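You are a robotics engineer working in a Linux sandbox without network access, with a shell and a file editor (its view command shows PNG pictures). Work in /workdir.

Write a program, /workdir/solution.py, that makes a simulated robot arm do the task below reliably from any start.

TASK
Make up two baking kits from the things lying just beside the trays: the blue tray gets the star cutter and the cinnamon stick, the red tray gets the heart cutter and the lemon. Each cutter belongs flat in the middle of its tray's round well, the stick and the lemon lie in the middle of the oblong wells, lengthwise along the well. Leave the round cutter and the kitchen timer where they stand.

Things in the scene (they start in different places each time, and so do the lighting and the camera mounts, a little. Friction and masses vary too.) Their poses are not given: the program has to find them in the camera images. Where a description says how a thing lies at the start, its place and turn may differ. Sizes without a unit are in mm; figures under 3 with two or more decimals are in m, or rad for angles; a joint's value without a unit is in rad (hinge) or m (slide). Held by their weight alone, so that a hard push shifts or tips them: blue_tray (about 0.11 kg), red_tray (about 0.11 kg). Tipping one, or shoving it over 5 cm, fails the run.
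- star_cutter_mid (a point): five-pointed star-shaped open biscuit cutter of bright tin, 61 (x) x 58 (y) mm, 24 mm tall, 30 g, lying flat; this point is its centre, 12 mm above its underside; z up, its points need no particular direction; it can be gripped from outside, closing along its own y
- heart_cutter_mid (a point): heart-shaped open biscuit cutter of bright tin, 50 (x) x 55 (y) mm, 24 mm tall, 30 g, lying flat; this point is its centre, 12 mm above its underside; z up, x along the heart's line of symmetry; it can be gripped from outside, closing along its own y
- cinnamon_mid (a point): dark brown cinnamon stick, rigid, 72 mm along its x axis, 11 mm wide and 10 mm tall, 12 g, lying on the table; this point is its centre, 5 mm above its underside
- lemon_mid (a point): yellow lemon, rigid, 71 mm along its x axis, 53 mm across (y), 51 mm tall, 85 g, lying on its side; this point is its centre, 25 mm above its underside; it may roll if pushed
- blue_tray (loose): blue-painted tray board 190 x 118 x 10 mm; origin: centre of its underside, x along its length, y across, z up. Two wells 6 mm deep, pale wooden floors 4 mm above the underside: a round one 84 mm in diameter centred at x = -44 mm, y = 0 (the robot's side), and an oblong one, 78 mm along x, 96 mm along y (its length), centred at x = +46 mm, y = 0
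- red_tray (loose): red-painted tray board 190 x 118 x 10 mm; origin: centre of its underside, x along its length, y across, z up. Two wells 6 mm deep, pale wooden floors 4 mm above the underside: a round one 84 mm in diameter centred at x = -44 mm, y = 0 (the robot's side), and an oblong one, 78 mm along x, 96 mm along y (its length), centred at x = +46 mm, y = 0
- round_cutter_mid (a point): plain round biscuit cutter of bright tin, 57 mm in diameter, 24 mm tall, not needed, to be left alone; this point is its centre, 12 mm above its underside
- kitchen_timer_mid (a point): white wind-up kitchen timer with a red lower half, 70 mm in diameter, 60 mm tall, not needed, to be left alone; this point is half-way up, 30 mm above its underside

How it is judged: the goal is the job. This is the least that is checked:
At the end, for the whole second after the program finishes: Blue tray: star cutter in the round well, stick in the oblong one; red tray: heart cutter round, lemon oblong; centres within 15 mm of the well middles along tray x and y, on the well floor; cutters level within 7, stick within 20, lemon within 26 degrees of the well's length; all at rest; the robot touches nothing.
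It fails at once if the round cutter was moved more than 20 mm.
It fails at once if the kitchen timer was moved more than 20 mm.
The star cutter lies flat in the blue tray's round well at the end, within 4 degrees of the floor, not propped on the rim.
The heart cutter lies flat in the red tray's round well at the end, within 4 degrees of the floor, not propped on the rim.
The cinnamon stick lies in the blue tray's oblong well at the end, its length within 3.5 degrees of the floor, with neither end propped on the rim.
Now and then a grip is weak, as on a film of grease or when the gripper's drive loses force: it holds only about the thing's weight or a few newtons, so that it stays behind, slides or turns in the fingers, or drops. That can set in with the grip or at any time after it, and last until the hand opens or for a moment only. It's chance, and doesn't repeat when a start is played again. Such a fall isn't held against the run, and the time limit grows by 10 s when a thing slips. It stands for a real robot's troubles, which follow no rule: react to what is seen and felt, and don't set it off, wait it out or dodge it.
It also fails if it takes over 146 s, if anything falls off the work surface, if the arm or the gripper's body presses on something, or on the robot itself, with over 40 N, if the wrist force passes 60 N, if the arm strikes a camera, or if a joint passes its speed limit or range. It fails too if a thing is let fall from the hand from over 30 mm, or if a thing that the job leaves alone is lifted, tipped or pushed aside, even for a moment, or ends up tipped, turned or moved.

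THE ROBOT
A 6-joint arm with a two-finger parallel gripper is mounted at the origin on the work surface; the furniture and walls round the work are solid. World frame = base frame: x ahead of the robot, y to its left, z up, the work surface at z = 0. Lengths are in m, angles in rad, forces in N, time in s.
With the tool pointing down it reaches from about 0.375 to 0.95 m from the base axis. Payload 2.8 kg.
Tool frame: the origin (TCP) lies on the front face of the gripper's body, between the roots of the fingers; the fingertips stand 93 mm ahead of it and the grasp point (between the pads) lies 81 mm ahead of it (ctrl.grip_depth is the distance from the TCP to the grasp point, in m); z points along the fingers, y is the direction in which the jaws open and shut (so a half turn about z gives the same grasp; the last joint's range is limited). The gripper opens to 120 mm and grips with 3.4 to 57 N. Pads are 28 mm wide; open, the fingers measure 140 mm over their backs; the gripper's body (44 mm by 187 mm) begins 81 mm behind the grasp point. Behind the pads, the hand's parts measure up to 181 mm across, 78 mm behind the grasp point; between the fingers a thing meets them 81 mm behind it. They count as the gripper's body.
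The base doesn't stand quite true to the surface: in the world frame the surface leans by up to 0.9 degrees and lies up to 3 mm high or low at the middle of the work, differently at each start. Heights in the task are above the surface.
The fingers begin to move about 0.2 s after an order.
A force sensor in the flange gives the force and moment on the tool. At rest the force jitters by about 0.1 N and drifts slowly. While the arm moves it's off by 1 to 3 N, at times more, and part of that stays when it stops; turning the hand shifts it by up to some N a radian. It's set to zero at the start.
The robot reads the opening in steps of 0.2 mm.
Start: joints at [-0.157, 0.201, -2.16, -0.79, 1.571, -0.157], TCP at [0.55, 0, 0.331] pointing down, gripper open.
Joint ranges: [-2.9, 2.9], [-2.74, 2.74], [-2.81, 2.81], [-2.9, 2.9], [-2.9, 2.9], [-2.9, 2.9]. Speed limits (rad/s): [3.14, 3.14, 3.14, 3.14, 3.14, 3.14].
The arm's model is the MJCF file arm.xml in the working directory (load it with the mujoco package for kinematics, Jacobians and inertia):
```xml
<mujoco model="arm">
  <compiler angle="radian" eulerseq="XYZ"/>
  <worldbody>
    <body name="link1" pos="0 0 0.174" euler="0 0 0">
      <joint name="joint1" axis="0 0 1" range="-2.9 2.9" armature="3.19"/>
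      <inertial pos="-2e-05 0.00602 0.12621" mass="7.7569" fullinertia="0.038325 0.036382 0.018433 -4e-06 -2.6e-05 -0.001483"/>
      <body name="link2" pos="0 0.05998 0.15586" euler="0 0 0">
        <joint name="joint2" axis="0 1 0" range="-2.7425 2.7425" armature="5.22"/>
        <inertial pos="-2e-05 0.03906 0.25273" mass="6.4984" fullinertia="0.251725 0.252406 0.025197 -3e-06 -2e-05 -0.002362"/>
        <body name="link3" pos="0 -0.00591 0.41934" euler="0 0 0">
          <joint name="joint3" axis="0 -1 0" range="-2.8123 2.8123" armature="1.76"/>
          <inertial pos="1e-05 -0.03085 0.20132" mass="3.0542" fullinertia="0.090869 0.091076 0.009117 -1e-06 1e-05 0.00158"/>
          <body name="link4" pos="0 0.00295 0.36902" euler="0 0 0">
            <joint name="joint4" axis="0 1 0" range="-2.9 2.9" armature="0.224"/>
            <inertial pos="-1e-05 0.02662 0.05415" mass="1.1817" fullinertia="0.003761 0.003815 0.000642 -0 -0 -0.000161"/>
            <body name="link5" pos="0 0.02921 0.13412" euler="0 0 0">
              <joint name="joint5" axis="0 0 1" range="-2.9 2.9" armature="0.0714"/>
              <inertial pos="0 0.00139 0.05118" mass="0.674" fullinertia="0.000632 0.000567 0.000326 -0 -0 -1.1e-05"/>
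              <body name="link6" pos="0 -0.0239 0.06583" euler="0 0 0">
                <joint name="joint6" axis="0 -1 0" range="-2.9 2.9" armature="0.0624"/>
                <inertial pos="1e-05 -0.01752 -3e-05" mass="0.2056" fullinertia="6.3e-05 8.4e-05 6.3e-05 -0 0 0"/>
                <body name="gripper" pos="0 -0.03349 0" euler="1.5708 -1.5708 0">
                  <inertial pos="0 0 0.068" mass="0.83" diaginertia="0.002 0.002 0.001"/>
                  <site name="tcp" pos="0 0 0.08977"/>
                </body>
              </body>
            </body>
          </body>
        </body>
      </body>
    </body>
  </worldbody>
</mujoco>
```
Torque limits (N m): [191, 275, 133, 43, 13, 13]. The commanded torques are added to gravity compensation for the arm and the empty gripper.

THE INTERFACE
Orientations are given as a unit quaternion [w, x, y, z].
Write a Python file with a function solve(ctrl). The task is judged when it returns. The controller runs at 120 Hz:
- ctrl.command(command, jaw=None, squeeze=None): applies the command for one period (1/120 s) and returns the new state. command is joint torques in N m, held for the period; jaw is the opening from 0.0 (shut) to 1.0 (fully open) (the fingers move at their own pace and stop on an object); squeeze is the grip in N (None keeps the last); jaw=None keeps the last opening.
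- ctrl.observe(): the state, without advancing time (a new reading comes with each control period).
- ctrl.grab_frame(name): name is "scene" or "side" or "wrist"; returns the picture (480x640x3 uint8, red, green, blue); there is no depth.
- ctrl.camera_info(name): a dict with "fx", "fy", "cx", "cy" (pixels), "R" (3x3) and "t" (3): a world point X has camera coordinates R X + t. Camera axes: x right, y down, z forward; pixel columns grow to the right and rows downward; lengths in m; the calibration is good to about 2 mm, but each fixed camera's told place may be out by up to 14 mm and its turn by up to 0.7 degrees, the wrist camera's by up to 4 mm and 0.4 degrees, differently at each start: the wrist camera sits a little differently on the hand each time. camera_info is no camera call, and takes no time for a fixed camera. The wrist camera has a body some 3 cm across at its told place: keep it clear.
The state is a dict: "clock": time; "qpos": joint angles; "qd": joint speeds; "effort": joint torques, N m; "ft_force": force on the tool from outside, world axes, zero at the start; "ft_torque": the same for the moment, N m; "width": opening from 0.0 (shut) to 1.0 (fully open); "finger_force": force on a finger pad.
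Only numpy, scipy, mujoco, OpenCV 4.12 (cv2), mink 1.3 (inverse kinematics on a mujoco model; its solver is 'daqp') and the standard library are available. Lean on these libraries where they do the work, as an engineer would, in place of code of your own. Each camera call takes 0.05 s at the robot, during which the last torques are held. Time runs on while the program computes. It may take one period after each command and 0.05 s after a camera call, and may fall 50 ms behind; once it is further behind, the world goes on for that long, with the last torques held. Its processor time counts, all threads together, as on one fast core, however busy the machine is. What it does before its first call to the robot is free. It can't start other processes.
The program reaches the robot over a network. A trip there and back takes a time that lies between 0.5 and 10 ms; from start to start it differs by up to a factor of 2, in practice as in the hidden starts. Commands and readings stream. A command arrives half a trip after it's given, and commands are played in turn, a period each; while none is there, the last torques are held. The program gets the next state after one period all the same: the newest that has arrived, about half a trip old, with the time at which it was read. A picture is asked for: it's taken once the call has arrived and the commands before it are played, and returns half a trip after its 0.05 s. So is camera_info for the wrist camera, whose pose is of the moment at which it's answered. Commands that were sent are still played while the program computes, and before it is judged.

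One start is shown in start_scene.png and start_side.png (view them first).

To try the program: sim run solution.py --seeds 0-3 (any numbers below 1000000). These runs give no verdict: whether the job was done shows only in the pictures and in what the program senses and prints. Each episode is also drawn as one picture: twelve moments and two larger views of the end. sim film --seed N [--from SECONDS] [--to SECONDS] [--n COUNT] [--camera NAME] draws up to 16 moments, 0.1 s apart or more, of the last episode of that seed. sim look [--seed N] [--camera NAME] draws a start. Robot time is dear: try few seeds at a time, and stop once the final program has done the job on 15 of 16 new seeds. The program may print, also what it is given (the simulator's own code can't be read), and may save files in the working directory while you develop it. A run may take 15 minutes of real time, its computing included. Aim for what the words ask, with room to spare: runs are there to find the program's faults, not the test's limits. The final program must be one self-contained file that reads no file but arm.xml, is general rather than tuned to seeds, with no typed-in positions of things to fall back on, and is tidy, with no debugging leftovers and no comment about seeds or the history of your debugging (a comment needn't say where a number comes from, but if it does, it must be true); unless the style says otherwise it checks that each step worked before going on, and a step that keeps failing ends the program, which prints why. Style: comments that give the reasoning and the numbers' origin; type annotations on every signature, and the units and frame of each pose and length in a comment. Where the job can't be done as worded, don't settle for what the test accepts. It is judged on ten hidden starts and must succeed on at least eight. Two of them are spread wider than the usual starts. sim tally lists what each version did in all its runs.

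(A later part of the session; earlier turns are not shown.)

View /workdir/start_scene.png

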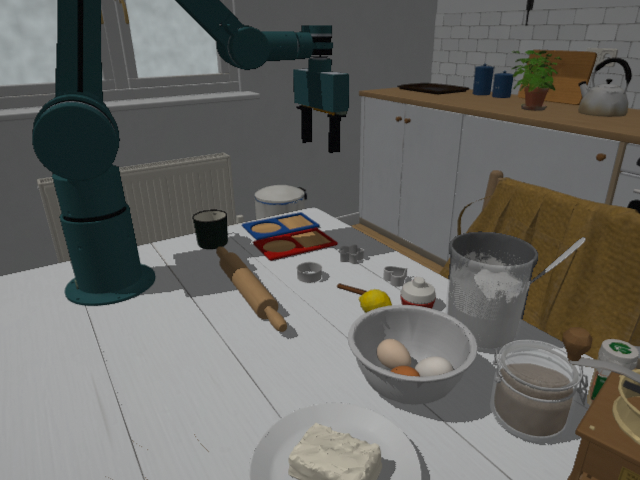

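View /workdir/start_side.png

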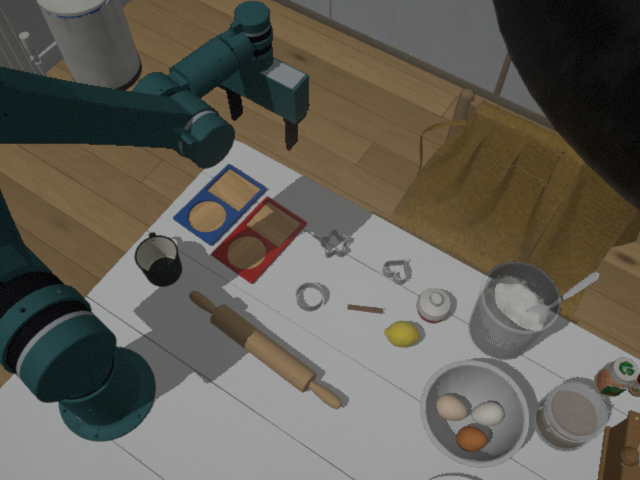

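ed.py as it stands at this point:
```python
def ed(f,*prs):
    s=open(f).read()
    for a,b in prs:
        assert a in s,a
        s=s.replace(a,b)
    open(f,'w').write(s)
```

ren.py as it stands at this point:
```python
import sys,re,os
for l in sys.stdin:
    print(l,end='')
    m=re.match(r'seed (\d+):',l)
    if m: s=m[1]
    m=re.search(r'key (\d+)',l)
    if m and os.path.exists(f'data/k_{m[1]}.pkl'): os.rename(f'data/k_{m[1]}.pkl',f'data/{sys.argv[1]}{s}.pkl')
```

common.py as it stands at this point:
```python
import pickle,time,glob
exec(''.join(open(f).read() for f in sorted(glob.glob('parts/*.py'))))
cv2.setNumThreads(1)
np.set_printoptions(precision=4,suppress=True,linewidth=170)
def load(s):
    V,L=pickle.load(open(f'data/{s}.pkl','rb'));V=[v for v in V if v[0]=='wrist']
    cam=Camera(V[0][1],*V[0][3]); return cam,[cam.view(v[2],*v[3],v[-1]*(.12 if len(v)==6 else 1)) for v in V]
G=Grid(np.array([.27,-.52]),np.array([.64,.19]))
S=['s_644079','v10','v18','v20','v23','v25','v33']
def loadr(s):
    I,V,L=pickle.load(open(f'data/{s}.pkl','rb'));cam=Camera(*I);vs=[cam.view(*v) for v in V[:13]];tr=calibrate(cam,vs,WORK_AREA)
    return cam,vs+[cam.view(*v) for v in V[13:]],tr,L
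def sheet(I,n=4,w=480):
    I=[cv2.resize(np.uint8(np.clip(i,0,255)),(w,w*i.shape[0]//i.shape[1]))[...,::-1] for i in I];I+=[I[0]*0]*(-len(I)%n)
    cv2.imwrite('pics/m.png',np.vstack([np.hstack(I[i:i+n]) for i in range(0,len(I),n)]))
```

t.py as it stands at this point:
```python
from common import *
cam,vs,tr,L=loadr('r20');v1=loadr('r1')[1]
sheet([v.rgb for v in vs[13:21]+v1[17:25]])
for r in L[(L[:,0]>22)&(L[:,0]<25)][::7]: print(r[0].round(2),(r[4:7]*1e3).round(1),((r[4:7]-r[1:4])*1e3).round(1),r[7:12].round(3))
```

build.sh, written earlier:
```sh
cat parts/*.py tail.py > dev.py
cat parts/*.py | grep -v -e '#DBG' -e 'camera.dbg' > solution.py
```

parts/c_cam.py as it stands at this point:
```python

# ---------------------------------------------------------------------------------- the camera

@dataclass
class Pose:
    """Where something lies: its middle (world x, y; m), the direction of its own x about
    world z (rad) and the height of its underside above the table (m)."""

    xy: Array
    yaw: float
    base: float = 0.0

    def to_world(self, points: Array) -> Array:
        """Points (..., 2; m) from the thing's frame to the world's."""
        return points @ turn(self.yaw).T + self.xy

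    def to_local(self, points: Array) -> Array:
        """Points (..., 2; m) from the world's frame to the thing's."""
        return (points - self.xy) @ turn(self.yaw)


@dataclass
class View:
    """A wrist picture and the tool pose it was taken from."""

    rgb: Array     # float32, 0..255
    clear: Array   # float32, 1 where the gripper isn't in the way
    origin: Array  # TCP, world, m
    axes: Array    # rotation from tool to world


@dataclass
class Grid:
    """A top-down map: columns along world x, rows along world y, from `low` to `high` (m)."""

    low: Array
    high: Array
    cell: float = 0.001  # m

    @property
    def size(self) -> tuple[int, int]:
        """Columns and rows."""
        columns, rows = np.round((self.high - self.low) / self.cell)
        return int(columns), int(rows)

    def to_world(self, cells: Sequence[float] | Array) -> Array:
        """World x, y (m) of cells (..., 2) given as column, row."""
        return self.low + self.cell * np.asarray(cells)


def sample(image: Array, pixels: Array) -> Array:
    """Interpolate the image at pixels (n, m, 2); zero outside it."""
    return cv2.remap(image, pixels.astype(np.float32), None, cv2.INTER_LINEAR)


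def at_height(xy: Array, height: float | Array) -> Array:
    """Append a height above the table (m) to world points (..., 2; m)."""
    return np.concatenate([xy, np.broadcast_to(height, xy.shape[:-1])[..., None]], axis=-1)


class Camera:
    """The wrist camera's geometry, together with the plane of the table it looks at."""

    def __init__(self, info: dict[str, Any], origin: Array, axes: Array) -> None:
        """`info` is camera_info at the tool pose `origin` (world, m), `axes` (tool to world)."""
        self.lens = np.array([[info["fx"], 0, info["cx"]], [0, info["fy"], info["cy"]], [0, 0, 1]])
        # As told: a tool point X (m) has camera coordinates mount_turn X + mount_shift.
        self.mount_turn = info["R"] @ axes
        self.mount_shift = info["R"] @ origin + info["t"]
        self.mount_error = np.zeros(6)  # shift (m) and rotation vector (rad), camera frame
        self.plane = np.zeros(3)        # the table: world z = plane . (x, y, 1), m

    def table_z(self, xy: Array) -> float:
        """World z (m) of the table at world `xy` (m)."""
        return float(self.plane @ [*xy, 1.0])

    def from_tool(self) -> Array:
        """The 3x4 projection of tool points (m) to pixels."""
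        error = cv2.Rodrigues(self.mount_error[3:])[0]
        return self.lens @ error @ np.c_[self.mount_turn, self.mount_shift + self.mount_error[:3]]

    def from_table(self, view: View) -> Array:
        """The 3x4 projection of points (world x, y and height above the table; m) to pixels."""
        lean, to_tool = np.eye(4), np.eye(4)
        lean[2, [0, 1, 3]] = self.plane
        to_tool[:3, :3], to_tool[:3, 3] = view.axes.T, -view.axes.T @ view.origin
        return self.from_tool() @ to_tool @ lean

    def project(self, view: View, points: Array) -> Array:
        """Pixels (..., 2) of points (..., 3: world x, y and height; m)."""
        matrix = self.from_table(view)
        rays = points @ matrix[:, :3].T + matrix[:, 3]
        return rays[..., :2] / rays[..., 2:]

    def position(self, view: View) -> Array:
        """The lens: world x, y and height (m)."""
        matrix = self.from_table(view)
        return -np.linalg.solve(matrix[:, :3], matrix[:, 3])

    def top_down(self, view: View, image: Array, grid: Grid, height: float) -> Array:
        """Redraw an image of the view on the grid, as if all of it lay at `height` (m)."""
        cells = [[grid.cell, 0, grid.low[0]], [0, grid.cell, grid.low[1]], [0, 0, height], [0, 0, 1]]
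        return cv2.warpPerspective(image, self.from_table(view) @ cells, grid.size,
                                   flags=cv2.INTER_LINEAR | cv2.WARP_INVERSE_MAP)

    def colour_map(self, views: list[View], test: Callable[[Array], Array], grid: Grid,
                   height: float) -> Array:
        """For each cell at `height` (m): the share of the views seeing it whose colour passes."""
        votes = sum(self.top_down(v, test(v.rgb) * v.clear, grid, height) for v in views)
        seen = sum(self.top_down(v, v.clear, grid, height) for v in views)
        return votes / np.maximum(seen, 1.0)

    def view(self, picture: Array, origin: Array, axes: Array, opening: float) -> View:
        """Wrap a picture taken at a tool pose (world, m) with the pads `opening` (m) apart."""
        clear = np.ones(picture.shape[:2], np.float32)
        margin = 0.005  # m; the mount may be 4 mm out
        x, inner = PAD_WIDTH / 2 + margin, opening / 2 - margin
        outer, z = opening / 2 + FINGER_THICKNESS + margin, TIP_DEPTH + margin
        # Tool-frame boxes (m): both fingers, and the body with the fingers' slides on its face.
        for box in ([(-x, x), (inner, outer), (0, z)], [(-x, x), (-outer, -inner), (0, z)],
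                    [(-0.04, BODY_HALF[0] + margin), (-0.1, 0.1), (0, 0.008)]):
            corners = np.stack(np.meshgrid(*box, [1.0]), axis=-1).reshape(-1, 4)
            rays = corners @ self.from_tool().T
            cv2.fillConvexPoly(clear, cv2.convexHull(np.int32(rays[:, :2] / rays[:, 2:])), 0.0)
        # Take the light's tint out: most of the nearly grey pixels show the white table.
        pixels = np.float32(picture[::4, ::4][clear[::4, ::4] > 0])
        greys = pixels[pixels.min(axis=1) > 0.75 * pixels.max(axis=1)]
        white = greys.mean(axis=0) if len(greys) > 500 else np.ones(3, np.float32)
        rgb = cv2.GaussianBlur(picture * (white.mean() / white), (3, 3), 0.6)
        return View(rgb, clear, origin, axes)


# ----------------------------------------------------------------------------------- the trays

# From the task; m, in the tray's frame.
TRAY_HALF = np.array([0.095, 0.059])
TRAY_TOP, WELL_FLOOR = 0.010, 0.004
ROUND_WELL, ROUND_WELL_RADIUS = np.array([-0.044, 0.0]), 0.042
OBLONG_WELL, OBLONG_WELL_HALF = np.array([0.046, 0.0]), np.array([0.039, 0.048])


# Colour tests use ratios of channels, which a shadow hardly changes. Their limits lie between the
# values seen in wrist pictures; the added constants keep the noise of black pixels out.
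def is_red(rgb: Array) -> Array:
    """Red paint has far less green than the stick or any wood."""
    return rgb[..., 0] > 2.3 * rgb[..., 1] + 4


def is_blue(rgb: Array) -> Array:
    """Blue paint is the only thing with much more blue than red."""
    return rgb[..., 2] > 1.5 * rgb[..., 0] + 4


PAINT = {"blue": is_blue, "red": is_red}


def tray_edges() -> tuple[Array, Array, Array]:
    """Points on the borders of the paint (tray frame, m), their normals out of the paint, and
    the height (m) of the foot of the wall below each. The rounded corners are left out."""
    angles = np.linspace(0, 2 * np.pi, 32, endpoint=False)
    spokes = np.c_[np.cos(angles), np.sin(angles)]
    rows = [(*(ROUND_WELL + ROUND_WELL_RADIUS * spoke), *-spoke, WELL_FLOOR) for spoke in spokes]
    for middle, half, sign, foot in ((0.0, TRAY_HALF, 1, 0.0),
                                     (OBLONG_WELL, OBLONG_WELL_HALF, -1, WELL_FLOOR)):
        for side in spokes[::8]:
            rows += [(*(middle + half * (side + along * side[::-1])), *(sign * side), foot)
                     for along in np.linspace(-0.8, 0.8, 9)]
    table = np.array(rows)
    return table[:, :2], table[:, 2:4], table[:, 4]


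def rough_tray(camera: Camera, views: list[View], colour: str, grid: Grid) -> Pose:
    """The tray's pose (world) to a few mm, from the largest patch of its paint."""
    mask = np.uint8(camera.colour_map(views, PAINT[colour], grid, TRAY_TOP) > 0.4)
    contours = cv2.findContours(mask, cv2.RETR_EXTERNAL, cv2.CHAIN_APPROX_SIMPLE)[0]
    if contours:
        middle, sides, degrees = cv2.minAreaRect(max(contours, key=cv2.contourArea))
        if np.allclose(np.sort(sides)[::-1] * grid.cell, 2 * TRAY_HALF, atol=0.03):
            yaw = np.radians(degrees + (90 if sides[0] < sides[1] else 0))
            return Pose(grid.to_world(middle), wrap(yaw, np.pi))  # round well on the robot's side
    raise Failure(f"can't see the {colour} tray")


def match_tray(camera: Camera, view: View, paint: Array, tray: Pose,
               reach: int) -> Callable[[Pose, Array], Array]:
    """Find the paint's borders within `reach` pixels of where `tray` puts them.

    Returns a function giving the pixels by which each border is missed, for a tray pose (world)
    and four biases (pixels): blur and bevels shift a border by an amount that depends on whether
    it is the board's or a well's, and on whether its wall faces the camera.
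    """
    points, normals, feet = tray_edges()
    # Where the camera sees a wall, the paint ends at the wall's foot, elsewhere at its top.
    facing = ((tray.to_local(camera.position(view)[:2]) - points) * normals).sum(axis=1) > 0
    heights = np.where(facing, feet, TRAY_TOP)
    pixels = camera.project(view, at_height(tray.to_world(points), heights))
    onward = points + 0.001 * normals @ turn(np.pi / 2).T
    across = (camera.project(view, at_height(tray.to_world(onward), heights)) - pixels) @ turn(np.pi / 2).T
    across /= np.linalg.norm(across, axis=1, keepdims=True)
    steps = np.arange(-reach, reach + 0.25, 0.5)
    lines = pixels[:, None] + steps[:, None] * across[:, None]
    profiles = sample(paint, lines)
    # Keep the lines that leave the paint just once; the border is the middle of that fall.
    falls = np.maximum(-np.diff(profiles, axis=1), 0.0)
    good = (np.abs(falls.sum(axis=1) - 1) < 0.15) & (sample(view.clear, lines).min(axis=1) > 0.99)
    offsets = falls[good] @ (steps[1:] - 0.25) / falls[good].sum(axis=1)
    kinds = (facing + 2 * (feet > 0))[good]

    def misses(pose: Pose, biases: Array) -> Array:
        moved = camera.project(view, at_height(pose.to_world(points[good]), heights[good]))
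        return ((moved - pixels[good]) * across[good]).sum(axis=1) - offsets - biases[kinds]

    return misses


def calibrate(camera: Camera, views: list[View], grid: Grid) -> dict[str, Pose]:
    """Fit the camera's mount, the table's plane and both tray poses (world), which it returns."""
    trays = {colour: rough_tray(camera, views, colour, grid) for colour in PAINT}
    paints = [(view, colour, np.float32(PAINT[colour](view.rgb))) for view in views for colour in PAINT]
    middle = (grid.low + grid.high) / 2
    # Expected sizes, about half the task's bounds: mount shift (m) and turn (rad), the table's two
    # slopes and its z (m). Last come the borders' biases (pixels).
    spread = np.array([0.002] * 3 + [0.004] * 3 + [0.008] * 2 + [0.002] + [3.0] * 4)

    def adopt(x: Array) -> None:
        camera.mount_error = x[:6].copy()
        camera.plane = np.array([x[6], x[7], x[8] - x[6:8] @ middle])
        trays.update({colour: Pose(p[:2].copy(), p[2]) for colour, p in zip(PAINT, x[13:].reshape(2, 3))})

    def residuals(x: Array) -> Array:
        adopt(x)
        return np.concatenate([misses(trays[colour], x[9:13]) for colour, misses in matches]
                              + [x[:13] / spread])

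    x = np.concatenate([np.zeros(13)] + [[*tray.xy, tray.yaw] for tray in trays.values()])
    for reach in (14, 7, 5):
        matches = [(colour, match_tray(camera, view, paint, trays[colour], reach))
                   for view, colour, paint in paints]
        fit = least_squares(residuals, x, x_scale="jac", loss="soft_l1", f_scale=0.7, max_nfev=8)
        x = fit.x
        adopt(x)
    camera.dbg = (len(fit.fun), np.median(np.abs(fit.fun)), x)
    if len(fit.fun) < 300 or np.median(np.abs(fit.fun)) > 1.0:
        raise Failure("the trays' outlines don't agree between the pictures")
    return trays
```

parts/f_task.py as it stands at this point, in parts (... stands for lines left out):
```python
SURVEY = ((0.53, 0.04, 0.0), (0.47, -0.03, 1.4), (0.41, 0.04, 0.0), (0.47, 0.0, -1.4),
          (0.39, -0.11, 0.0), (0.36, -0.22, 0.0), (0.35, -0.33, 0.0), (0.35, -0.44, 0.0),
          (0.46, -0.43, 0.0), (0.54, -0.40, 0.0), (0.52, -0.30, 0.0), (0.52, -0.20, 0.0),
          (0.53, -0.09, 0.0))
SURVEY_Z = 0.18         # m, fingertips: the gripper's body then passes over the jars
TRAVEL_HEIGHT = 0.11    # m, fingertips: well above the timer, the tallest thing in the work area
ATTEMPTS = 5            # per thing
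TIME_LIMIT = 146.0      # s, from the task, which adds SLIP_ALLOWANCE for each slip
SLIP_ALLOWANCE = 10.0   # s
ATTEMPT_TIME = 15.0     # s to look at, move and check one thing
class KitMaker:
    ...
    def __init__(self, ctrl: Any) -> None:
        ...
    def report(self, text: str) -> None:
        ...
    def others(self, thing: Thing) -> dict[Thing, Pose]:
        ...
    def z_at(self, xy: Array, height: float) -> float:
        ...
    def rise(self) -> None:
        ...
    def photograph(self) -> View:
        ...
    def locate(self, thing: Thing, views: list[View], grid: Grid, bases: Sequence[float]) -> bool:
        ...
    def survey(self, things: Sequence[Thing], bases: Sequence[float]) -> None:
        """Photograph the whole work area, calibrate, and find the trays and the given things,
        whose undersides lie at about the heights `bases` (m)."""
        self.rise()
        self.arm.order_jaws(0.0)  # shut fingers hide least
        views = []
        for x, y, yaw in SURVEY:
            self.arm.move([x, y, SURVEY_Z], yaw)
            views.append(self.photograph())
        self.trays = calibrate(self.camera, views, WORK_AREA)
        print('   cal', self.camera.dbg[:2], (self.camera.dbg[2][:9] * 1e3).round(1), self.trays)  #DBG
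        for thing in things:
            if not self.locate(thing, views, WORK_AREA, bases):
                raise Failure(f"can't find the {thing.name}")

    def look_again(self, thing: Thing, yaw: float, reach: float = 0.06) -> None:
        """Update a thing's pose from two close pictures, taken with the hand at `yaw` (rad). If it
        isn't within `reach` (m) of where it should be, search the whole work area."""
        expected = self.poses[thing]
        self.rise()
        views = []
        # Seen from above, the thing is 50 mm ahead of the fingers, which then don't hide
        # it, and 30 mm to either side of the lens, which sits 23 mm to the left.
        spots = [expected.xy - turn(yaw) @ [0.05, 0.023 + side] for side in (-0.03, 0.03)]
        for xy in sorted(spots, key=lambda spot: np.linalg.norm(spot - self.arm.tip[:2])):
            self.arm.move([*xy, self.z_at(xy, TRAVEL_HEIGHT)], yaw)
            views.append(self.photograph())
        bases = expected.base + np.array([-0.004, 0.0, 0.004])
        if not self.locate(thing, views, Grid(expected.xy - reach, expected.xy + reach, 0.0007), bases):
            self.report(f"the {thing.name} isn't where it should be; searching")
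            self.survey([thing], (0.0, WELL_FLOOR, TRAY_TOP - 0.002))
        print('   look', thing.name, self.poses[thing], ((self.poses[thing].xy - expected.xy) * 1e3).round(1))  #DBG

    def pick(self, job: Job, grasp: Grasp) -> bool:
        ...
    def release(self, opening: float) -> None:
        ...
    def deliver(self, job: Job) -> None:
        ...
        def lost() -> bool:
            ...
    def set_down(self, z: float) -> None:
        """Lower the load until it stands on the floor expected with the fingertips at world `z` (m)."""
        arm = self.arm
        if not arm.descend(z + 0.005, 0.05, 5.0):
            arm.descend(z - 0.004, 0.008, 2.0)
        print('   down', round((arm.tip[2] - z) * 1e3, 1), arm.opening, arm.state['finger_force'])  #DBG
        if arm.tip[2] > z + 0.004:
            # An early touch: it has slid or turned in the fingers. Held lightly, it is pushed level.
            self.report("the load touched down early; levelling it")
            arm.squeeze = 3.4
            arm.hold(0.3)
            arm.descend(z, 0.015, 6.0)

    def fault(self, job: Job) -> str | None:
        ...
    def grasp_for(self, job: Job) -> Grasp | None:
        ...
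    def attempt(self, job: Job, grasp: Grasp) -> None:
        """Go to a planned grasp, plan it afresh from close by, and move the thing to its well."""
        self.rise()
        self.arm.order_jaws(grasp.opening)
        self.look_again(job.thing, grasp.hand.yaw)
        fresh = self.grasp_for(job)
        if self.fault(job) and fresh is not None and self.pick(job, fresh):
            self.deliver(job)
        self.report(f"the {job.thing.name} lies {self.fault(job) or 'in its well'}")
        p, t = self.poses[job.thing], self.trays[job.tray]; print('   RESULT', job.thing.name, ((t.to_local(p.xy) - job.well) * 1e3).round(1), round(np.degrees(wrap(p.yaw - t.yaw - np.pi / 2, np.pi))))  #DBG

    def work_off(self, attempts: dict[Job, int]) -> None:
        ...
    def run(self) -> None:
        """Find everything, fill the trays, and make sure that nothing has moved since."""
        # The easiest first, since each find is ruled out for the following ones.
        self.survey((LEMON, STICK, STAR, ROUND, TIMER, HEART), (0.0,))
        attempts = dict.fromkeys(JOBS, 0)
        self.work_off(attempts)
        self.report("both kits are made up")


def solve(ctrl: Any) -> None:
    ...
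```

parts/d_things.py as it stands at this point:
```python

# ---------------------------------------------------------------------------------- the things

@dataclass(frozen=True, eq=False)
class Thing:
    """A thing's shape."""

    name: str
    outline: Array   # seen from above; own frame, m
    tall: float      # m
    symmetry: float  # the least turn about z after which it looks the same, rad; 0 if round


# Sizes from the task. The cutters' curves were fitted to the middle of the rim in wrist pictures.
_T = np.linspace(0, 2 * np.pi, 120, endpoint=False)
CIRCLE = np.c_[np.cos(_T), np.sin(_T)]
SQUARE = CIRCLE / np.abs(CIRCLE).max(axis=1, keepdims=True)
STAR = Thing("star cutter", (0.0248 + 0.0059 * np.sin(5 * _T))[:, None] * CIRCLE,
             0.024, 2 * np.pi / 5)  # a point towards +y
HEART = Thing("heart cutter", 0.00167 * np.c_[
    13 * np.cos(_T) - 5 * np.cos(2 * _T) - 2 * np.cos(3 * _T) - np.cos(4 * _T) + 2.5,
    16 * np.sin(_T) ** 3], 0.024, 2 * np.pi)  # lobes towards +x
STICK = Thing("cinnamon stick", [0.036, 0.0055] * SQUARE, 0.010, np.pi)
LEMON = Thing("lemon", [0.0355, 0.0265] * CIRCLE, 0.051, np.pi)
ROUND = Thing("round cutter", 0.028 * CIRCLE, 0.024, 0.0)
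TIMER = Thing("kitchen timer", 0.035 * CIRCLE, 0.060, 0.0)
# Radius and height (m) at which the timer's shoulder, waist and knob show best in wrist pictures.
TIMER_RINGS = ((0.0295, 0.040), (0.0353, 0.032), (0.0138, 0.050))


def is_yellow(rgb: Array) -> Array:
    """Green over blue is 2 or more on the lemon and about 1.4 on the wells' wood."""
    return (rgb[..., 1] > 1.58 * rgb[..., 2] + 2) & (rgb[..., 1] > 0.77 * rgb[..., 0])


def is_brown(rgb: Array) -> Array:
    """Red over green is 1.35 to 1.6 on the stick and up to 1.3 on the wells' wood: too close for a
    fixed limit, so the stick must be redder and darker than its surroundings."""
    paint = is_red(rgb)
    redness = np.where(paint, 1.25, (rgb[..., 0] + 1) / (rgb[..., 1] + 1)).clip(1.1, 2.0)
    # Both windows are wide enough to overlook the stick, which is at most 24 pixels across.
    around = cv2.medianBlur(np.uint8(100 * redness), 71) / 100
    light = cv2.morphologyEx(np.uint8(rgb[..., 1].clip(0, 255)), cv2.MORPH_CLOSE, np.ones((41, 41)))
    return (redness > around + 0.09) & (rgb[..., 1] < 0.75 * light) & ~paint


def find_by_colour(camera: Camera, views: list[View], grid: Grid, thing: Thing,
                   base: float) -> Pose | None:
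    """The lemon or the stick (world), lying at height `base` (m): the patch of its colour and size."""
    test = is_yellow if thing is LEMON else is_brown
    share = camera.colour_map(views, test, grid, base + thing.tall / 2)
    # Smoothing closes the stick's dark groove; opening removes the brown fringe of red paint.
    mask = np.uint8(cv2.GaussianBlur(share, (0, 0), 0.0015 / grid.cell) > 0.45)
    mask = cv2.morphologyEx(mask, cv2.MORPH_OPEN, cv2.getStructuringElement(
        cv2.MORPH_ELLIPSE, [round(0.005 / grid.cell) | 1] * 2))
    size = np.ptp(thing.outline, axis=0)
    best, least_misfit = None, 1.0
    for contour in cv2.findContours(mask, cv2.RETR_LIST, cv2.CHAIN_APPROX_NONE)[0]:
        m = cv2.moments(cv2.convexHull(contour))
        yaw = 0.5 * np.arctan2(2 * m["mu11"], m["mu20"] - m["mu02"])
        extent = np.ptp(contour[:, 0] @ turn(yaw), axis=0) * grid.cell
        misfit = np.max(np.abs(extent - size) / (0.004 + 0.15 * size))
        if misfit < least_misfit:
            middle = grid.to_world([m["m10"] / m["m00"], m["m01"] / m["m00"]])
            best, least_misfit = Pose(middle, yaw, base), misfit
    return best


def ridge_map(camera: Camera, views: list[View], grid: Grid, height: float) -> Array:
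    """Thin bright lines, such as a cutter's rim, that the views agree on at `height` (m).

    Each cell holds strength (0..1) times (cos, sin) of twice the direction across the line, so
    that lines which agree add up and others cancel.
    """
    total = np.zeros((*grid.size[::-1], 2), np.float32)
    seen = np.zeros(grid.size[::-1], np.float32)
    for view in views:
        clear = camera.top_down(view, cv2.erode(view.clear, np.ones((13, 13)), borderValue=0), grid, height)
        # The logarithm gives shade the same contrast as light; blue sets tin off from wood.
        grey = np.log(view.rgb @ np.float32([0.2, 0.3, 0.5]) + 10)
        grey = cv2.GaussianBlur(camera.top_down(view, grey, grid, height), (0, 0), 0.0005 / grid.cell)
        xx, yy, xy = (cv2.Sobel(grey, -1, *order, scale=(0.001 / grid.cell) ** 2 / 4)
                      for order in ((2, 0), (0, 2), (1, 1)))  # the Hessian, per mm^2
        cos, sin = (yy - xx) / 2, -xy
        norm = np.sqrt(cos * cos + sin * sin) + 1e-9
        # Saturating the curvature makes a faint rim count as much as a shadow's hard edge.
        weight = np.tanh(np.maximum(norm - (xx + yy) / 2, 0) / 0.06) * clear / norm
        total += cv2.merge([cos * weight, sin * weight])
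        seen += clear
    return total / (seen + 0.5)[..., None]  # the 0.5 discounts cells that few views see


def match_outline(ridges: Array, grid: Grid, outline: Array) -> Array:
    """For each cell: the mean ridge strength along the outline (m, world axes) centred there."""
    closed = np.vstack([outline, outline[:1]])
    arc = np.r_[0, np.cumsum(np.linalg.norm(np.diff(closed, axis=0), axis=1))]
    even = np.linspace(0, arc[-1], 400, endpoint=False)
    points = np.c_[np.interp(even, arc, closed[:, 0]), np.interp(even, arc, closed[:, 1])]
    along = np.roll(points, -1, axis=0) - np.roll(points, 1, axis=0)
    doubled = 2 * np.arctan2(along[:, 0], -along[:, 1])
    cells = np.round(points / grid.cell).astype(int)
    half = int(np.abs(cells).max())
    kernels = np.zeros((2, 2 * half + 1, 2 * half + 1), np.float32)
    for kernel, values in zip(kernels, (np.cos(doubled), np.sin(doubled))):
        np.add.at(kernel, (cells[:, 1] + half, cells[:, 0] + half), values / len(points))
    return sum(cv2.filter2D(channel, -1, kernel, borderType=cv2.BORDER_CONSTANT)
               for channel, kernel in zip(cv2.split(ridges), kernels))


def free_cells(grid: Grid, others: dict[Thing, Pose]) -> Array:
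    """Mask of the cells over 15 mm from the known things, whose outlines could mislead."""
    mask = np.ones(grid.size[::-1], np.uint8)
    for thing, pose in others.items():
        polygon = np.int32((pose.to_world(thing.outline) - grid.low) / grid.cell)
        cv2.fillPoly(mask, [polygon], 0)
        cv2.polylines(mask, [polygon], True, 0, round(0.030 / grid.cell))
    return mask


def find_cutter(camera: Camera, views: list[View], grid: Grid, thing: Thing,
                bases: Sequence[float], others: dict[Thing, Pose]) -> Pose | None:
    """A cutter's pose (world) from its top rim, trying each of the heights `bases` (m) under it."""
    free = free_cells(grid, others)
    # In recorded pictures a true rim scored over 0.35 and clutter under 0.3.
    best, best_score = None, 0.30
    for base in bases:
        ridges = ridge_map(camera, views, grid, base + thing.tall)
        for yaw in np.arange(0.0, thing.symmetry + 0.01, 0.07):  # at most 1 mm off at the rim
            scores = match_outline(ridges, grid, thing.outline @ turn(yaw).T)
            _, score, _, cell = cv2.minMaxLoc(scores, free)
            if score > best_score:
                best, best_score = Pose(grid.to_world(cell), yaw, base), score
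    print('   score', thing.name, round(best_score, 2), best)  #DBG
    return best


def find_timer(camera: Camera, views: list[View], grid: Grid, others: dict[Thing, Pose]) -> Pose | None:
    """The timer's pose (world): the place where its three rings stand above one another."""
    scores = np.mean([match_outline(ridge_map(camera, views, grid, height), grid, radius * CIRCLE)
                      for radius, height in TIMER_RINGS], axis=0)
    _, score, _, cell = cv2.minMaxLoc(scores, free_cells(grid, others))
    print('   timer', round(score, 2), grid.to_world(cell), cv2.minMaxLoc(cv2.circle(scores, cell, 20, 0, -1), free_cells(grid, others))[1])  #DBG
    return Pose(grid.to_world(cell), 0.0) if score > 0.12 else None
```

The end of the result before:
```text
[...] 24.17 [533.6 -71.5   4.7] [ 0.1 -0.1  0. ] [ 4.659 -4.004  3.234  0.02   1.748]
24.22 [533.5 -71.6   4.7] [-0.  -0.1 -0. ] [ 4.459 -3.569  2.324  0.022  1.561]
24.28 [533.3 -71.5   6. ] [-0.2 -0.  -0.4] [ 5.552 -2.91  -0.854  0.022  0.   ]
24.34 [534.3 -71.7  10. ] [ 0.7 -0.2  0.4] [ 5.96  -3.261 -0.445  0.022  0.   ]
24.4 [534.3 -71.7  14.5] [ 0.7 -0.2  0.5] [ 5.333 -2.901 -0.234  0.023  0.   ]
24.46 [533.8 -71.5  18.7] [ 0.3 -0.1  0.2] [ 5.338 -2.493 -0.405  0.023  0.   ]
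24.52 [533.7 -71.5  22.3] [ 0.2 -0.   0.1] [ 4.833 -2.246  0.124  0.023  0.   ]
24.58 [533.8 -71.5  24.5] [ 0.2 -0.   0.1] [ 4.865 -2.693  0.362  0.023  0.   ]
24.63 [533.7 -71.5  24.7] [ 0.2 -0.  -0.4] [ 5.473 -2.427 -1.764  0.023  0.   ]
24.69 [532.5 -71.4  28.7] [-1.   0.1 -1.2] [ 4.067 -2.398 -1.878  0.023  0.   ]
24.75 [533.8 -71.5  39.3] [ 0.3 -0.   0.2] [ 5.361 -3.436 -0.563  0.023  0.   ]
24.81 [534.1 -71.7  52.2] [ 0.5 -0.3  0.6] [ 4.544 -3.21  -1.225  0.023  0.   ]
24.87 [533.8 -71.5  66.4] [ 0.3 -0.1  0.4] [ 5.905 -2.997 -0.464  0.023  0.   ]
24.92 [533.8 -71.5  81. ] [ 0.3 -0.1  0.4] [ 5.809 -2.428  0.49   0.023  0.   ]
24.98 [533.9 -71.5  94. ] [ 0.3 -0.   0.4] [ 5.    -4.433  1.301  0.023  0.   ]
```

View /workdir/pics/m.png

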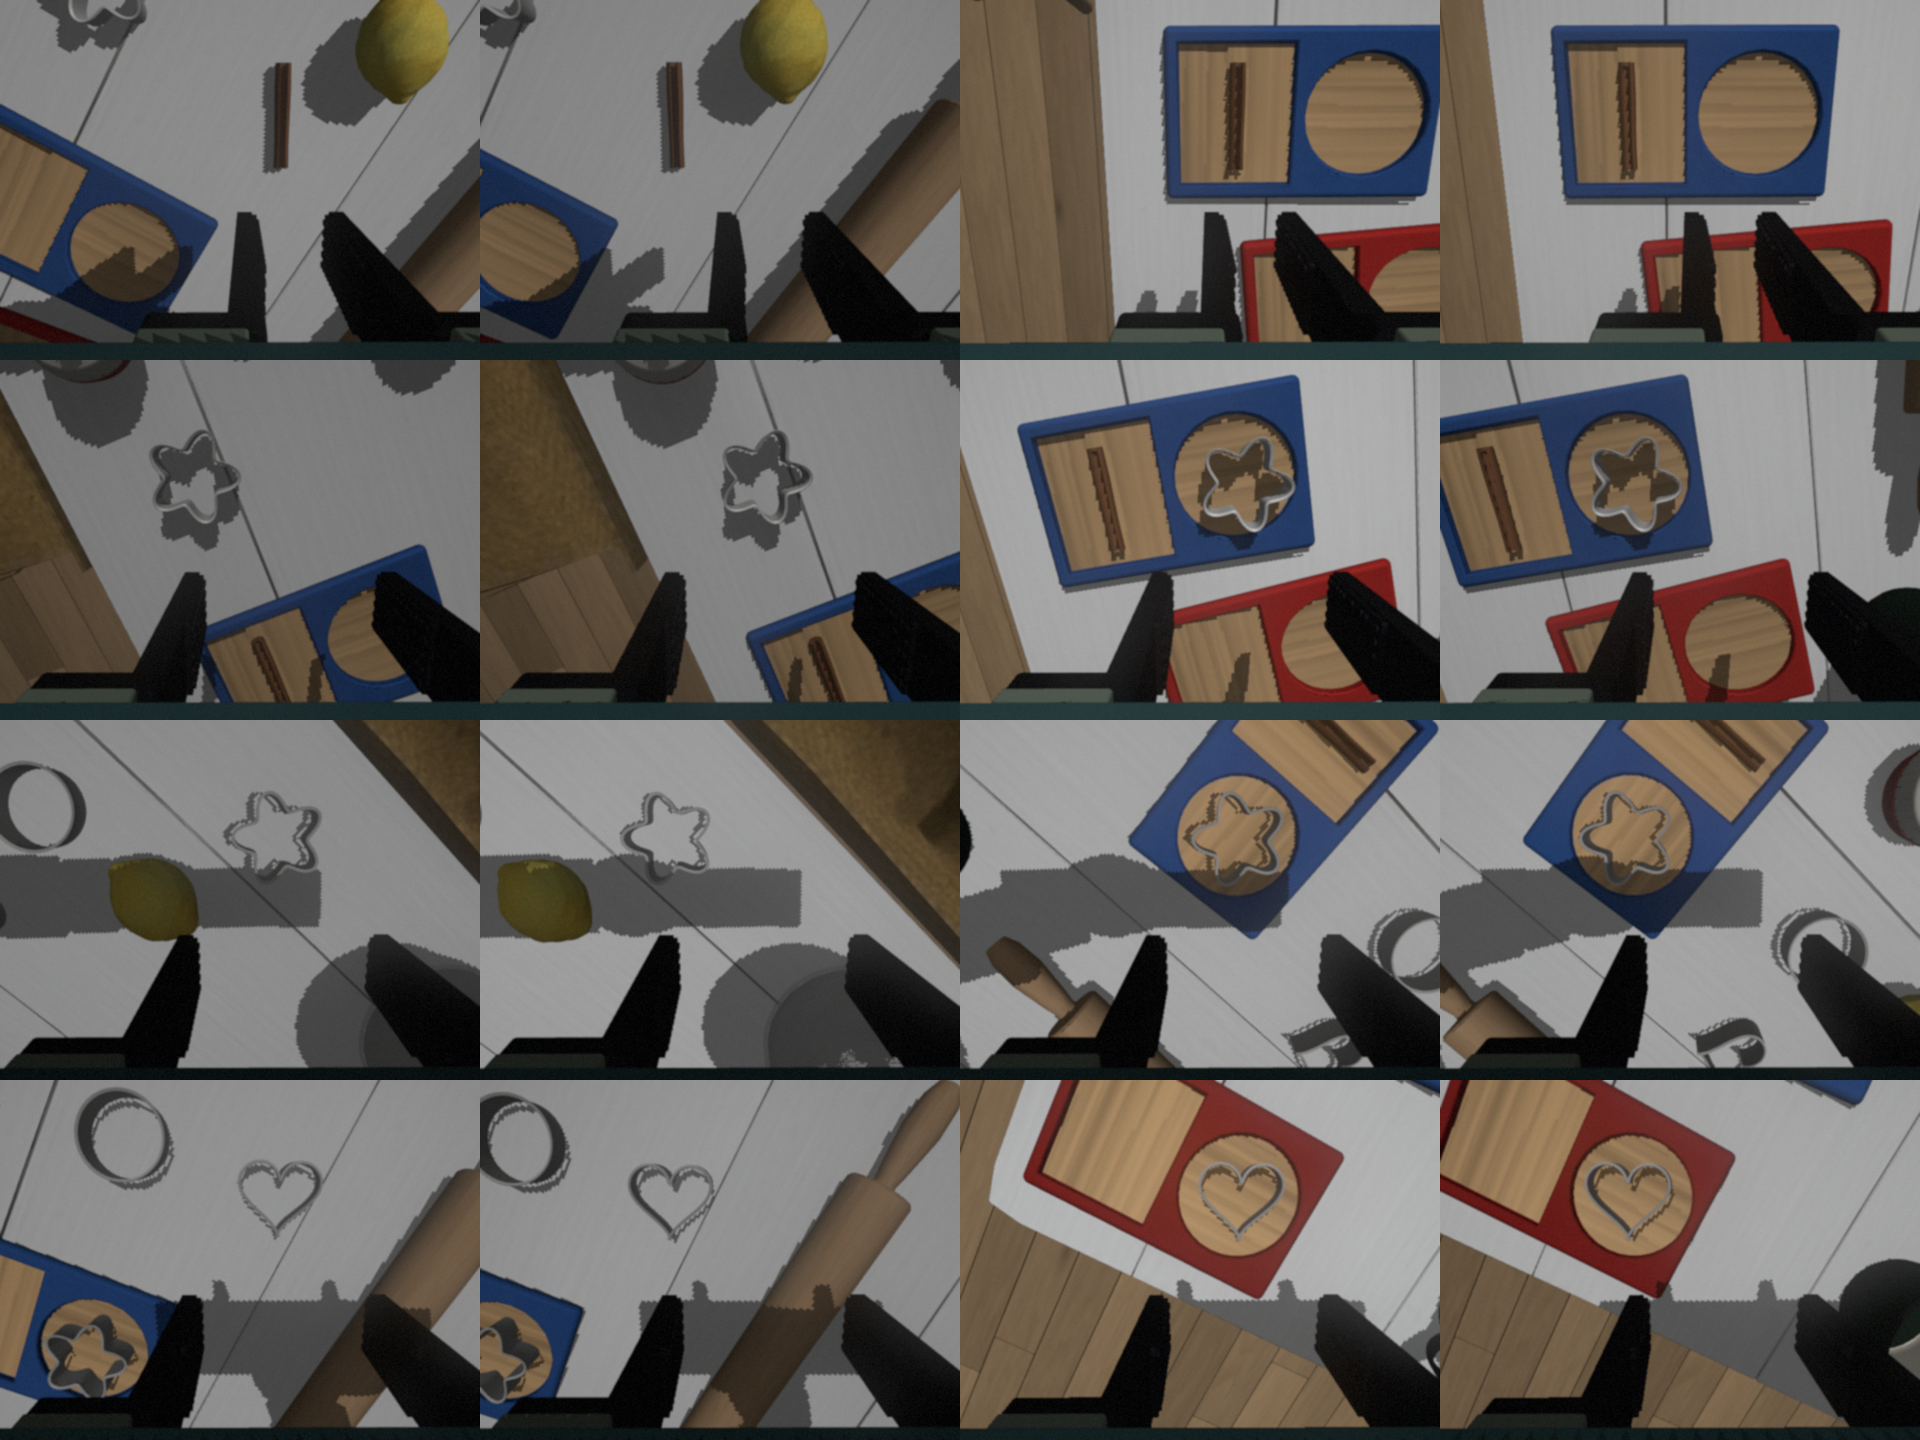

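```bash
cd /workdir; python3 - <<'E'
from ed import ed
ed('parts/c_cam.py',
("\n    def table_z","        self.biases = np.zeros(4)       # pixels by which paint borders seem shifted\n\n    def table_z"),
("Callable[[Pose, Array], Array]","Callable[[Pose], Array]"),
("""for a tray pose (world)
    and four biases (pixels): blur and bevels shift a border by an amount that depends on whether
    it is the board's or a well's, and on whether its wall faces the camera.
""","for a tray pose (world).\n"),
("    kinds = ","    # Blur and bevels shift a border by an amount that depends on whether it is the board's or a\n    # well's, and on whether its wall faces the camera.\n    kinds = "),
("pose: Pose, biases: Array","pose: Pose"),("- biases[kinds]","- camera.biases[kinds]"),("misses(trays[colour], x[9:13])","misses(trays[colour])"),
("camera.mount_error = x[:6].copy()","camera.mount_error, camera.biases = x[:6].copy(), x[9:13].copy()"),
("    return trays\n",'''    return trays


def follow_tray(camera: Camera, views: list[View], colour: str, tray: Pose) -> Pose:
    """The tray's pose (world) after a possible nudge; `tray` if too little of it is in view."""
    paints = [np.float32(PAINT[colour](view.rgb)) for view in views]

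    def residuals(x: Array) -> Array:
        return np.concatenate([misses(Pose(x[:2], x[2])) for misses in matches])

    x = np.array([*tray.xy, tray.yaw])
    for reach in (18, 9, 5):
        matches = [match_tray(camera, view, paint, Pose(x[:2], x[2]), reach)
                   for view, paint in zip(views, paints)]
        if len(residuals(x)) < 40 * len(views):  # of 104 border points
            return tray
        x = least_squares(residuals, x, x_scale="jac", loss="soft_l1", f_scale=0.7).x
    return Pose(x[:2], x[2])
'''))
ed('parts/f_task.py',
("and 30 mm to either side of the lens, which sits 23 mm to the left.","and 55 mm to either side of the lens (23 mm left of them), which then sees its walls."),
("(-0.03, 0.03)","(-0.055, 0.055)"),
("        views = []\n        # Seen","        if np.linalg.norm(expected.xy) < MIN_REACH + 0.05:  # no room for the hand on the near side\n            yaw = outward_yaw(expected.xy) + np.copysign(np.pi / 2, yaw - outward_yaw(expected.xy))\n        views = []\n        # Seen"),
("        bases = expected.base +","        old = self.trays  #DBG\n        self.trays = {colour: follow_tray(self.camera, views, colour, tray)\n                      for colour, tray in self.trays.items()}\n        print('   traymove', [round(float(np.linalg.norm(old[c].xy - self.trays[c].xy)) * 1e3, 1) for c in old])  #DBG\n        bases = expected.base +"),
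("            arm.descend(z, 0.015, 6.0)\n","            arm.descend(z, 0.015, 6.0)\n        arm.move_z(arm.tip[2] + 0.001)  # a fingertip left on the floor would drag the tray as it opens\n"),
("""        self.work_off(attempts)
""","""        while any(self.fault(job) for job in JOBS):
            self.work_off(attempts)
            for job in JOBS:  # later work may have nudged a thing, or the lemon may have rolled
                if self.arm.state["clock"] < self.deadline - 2 * ATTEMPT_TIME:
                    self.look_again(job.thing, self.arm.yaw)
"""))
ed('parts/d_things.py',("    print('   score', thing.name, round(best_score, 2), best)  #DBG","    print('   score', thing.name, round(best_score, 2))  #DBG"))
E
cat > run.sh <<'E'
sh build.sh; sim run ${2:-dev.py} --seeds $1 | sed 's/np.float64//g;s/array//g' | python3 ren.py r > last.log; cat last.log >> all.log
grep -v -e '  look' -e '  route' -e '  cal' -e 'in its well' -e ' key' last.log | sed 's/Grasp(hand.*room=/room /; s/\([0-9]\.[0-9]\{4\}\)[0-9]*/\1/g; s/  peaks.*: {/{/' | awk '/^       /{sub(/^ +/,"");printf "%s | ",$0; if($1=="RESULT")print ""; next}{print}'
E
sh run.sh 11,18,22,25,30,35
cat > t.py <<'E'
from common import *
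import io,contextlib
for f in sorted(glob.glob('data/r*.pkl')):
    k=KitMaker.__new__(KitMaker);k.camera,vs,k.trays,L=loadr(f[5:-4]);k.poses={};vs=vs[:13]
    with contextlib.redirect_stdout(io.StringIO()):
        for th in (LEMON, STICK, STAR, ROUND, TIMER, HEART): k.locate(th,vs,WORK_AREA,(0.,))
    r=ridge_map(k.camera,vs,WORK_AREA,.024);fr=free_cells(WORK_AREA,k.poses)
    print(f,[round(max(cv2.minMaxLoc(match_outline(r,WORK_AREA,th.outline@turn(y).T),fr)[1] for y in np.arange(0,th.symmetry+.01,.1)),2) for th in (STAR,ROUND,HEART)])
E
python3 t.py
```

```text
seed 11: ran (78.81 s, 7.12 s of it while the program computed)
{'wrist_N': 5.88, 'joint_speed': 0.65}
  printed:
score star cutter 0.64 | score round cutter 0.56 | timer 0.42 [ 0.481 -0.329] 0.1172 | score heart cutter 0.48 | traymove [0.0, 0.0] | touch 0.0003 | grip room 0.009) 0.0105 14.9946 | down -3.6 0.0107 8.5994 | traymove [0.4, 0.0] | RESULT cinnamon stick [ 0.1 -0.8] 0 | 
traymove [0.0, 0.0] | score star cutter 0.58 | grip room 0.009) 0.0570 14.9960 | down 4.4 0.0568 15.0819 |      39.3 s  the load touched down early; levelling it
traymove [0.4, 0.0] | score star cutter 0.73 | RESULT star cutter [-1.5 -0.3] -69 | 
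traymove [0.0, 0.0] | score heart cutter 0.54 | grip room 0.009) 0.0491 15.1390 | down -1.9 0.0491 15.1387 | traymove [0.0, 0.2] | score heart cutter 0.74 | RESULT heart cutter [ 0.4 -0.2] -62 | 
traymove [0.0, 0.0] | grip room 0.009) 0.0509 20.0000 | down -1.0 0.0509 19.9993 | traymove [0.0, 0.3] | RESULT lemon [-0.8 -0.6] -1 | 
traymove [0.3, 0.0] | traymove [0.2, 0.0] | score star cutter 0.73 | traymove [0.0, 0.1] | score heart cutter 0.69 | traymove [0.0, 0.1] |      77.4 s  both kits are made up
seed 18: ran (102.06 s, 13.44 s of it while the program computed)
{'wrist_N': 3.16, 'joint_speed': 0.64}
  printed:
score star cutter 0.32 | score round cutter 0.52 | timer 0.38 [ 0.582 -0.204] 0.1256 | score heart cutter 0.35 | traymove [0.0, 0.0] | touch 0.0001 | grip room 0.009) 0.0105 14.9995 | down 0.5 0.0105 15.0008 | traymove [0.3, 0.0] | RESULT cinnamon stick [ 0.3 -0.2] 0 | 
traymove [0.0, 0.0] | score star cutter 0.34 | grip room 0.009) 0.0570 14.9836 | down 0.4 0.0570 14.9926 | traymove [0.0, 0.0] | score star cutter 0.76 | RESULT star cutter [ 0.6 -1.3] -45 | 
traymove [0.0, 0.0] | score heart cutter 0.3 |      44.1 s  the heart cutter isn't where it should be; searching
score heart cutter 0.36 | grip room 0.009) 0.0547 14.9997 | down 1.1 0.0547 15.0055 | traymove [0.0, 0.1] | score heart cutter 0.71 | RESULT heart cutter [0.6 0.6] 26 | 
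traymove [0.0, 0.0] | grip room 0.009) 0.0507 19.9994 | down 1.2 0.0507 19.9998 | traymove [0.0, 0.5] | RESULT lemon [0.5 0.6] -1 | 
traymove [0.2, 0.0] | traymove [0.1, 0.0] | score star cutter 0.78 | traymove [0.0, 0.1] | score heart cutter 0.74 | traymove [0.0, 0.1] |     100.7 s  both kits are made up
seed 22: ran (71.72 s, 7.34 s of it while the program computed)
{'wrist_N': 3.49, 'joint_speed': 0.64}
  printed:
score star cutter 0.63 | score round cutter 0.47 | timer 0.39 [ 0.335 -0.121] 0.1158 | score heart cutter 0.73 | traymove [0.0, 0.0] | touch 0.0003 | grip room 0.009) 0.0105 14.9941 | down 0.6 0.0105 14.9945 | traymove [0.1, 0.0] | RESULT cinnamon stick [0.3 0.1] 0 | 
traymove [0.0, 0.0] | score star cutter 0.48 | grip room 0.009) 0.0572 14.9433 | down -1.5 0.0570 15.0322 | traymove [0.2, 0.0] | score star cutter 0.72 | RESULT star cutter [1.3 0.6] -68 | 
traymove [0.0, 0.0] | score heart cutter 0.57 | grip room 0.009) 0.0547 14.9992 | down 0.5 0.0547 15.0027 | traymove [0.0, 0.2] | score heart cutter 0.68 | RESULT heart cutter [0.6 0.1] 87 | 
traymove [0.1, 0.0] | grip room 0.009) 0.0509 19.9999 | down 0.4 0.0509 20.0011 | traymove [0.0, 0.1] | RESULT lemon [-0.2 -0.1] 0 | 
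traymove [0.0, 0.0] | traymove [0.0, 0.0] | score star cutter 0.73 | traymove [0.0, 0.0] | score heart cutter 0.69 | traymove [0.0, 0.0] |      70.3 s  both kits are made up
seed 25: ran (79.35 s, 7.32 s of it while the program computed)
{'wrist_N': 3.77, 'joint_speed': 0.64}
  printed:
score star cutter 0.61 | score round cutter 0.61 | timer 0.35 [ 0.456 -0.448] 0.1262 | score heart cutter 0.56 | traymove [0.0, 0.2] | touch 0.0013 | grip room 0.009) 0.0105 14.9975 | down -0.5 0.0105 14.9978 | traymove [0.1, 0.0] | RESULT cinnamon stick [ 0.8 -0.6] 0 | 
traymove [0.0, 0.0] | score star cutter 0.57 | grip room 0.009) 0.0570 14.9753 | down -1.8 0.0568 15.0606 | traymove [0.3, 0.0] | score star cutter 0.76 | RESULT star cutter [ 0.6 -3. ] -68 | 
traymove [0.0, 0.0] | score heart cutter 0.59 | grip room 0.009) 0.0547 14.9995 | down -0.5 0.0547 15.0016 | traymove [0.0, 0.2] | score heart cutter 0.73 | RESULT heart cutter [ 0.4 -0. ] 87 | 
traymove [0.0, 0.0] | grip room 0.009) 0.0507 20.0001 | down 1.6 0.0484 19.9980 | traymove [0.0, 0.3] |      62.8 s  the lemon lies 17 degrees askew
RESULT lemon [-6.7  2.1] -17 | 
traymove [0.0, 0.1] | grip room 0.009) 0.0509 20.0001 | down 0.1 0.0509 20.0014 | traymove [0.0, 0.2] | RESULT lemon [-0.4 -0.8] 0 | 
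traymove [0.1, 0.0] | traymove [0.0, 0.0] | score star cutter 0.74 | traymove [0.0, 0.0] | score heart cutter 0.71 | traymove [0.0, 0.0] |      78.0 s  both kits are made up
seed 30: ran (71.55 s, 7.18 s of it while the program computed)
{'wrist_N': 3.29, 'joint_speed': 0.65}
  printed:
score star cutter 0.49 | score round cutter 0.59 | timer 0.41 [ 0.395 -0.469] 0.0951 | score heart cutter 0.58 | traymove [0.0, 0.0] | touch 0.0014 | grip room 0.009) 0.0105 14.9937 | down -0.3 0.0105 14.9958 | traymove [0.1, 0.0] | RESULT cinnamon stick [0.3 0.2] 0 | 
traymove [0.0, 0.0] | score star cutter 0.53 | grip room 0.009) 0.0572 14.9258 | down 2.6 0.0563 15.1070 | traymove [0.4, 0.0] | score star cutter 0.78 | RESULT star cutter [1.  2.6] -75 | 
traymove [0.0, 0.1] | score heart cutter 0.44 | grip room 0.009) 0.0547 14.9967 | down -0.6 0.0547 15.0020 | traymove [0.0, 0.0] | score heart cutter 0.7 | RESULT heart cutter [0.3 0. ] -61 | 
traymove [0.0, 0.0] | grip room (0.0058)) 0.0509 19.9995 | down -0.1 0.0509 19.9998 | traymove [0.0, 0.4] | RESULT lemon [-0.3 -1. ] 2 | 
traymove [0.1, 0.0] | traymove [0.1, 0.0] | score star cutter 0.77 | traymove [0.0, 0.0] | score heart cutter 0.73 | traymove [0.0, 0.0] |      70.2 s  both kits are made up
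seed 35: ran (92.27 s, 7.17 s of it while the program computed)
{'wrist_N': 5.31, 'joint_speed': 0.64}
  printed:
score star cutter 0.58 | score round cutter 0.52 | timer 0.27 [ 0.32  -0.362] 0.1244 | score heart cutter 0.45 | traymove [0.0, 0.0] | touch 0.0026 | grip room 0.009) 0.0105 14.9995 | down -0.1 0.0105 14.9984 | traymove [0.3, 0.0] | RESULT cinnamon stick [0.3 0.1] 0 | 
traymove [0.0, 0.0] | score star cutter 0.4 | grip room 0.009) 0.0573 14.9154 | down -0.1 0.0573 14.9200 | traymove [0.5, 0.0] | score star cutter 0.69 | RESULT star cutter [0.3 0.3] -87 | 
traymove [0.0, 0.0] | score heart cutter 0.55 | grip room 0.009) 0.0547 14.9994 | down -0.1 0.0547 15.0066 | traymove [0.0, 0.2] | score heart cutter 0.75 | RESULT heart cutter [1.2 0.2] -59 | 
traymove [0.0, 0.0] | grip room 0.009) 0.0509 19.9997 | down 0.1 0.0488 19.9994 | traymove [0.0, 0.2] |      67.6 s  the lemon lies 20 degrees askew
RESULT lemon [-7.3  3.7] -20 | 
traymove [0.0, 0.1] | grip room 0.007) 0.0507 19.9994 | down 5.2 0.0486 10.2759 |      72.4 s  the load touched down early; levelling it
traymove [0.0, 4.0] |      75.8 s  the lemon lies 10 mm from the middle of its well
RESULT lemon [-9.8  3.8] -17 | 
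traymove [0.0, 0.1] | grip room 0.007) 0.0507 20.0005 | down 0.1 0.0507 20.0002 | traymove [0.0, 0.4] | RESULT lemon [-0.4  0.4] -1 | 
traymove [0.2, 0.0] | traymove [0.2, 0.0] | score star cutter 0.71 | traymove [0.0, 0.0] | score heart cutter 0.73 | traymove [0.0, 0.0] |      90.9 s  both kits are made up
seed 11 drawn, picture: /workdir/pics/film_19_11.png
seed 18 drawn, picture: /workdir/pics/film_19_18.png
seed 22 drawn, picture: /workdir/pics/film_19_22.png
seed 25 drawn, picture: /workdir/pics/film_19_25.png
seed 30 drawn, picture: /workdir/pics/film_19_30.png
seed 35 drawn, picture: /workdir/pics/film_19_35.png
6 run
data/r1.pkl [0.14, 0.16, 0.3]
data/r11.pkl [0.16, 0.2, 0.23]
data/r18.pkl [0.15, 0.17, 0.27]
data/r20.pkl [0.14, 0.19, 0.22]
data/r22.pkl [0.16, 0.22, 0.29]
data/r25.pkl [0.12, 0.17, 0.23]
data/r30.pkl [0.14, 0.17, 0.26]
data/r35.pkl [0.15, 0.19, 0.26]
```

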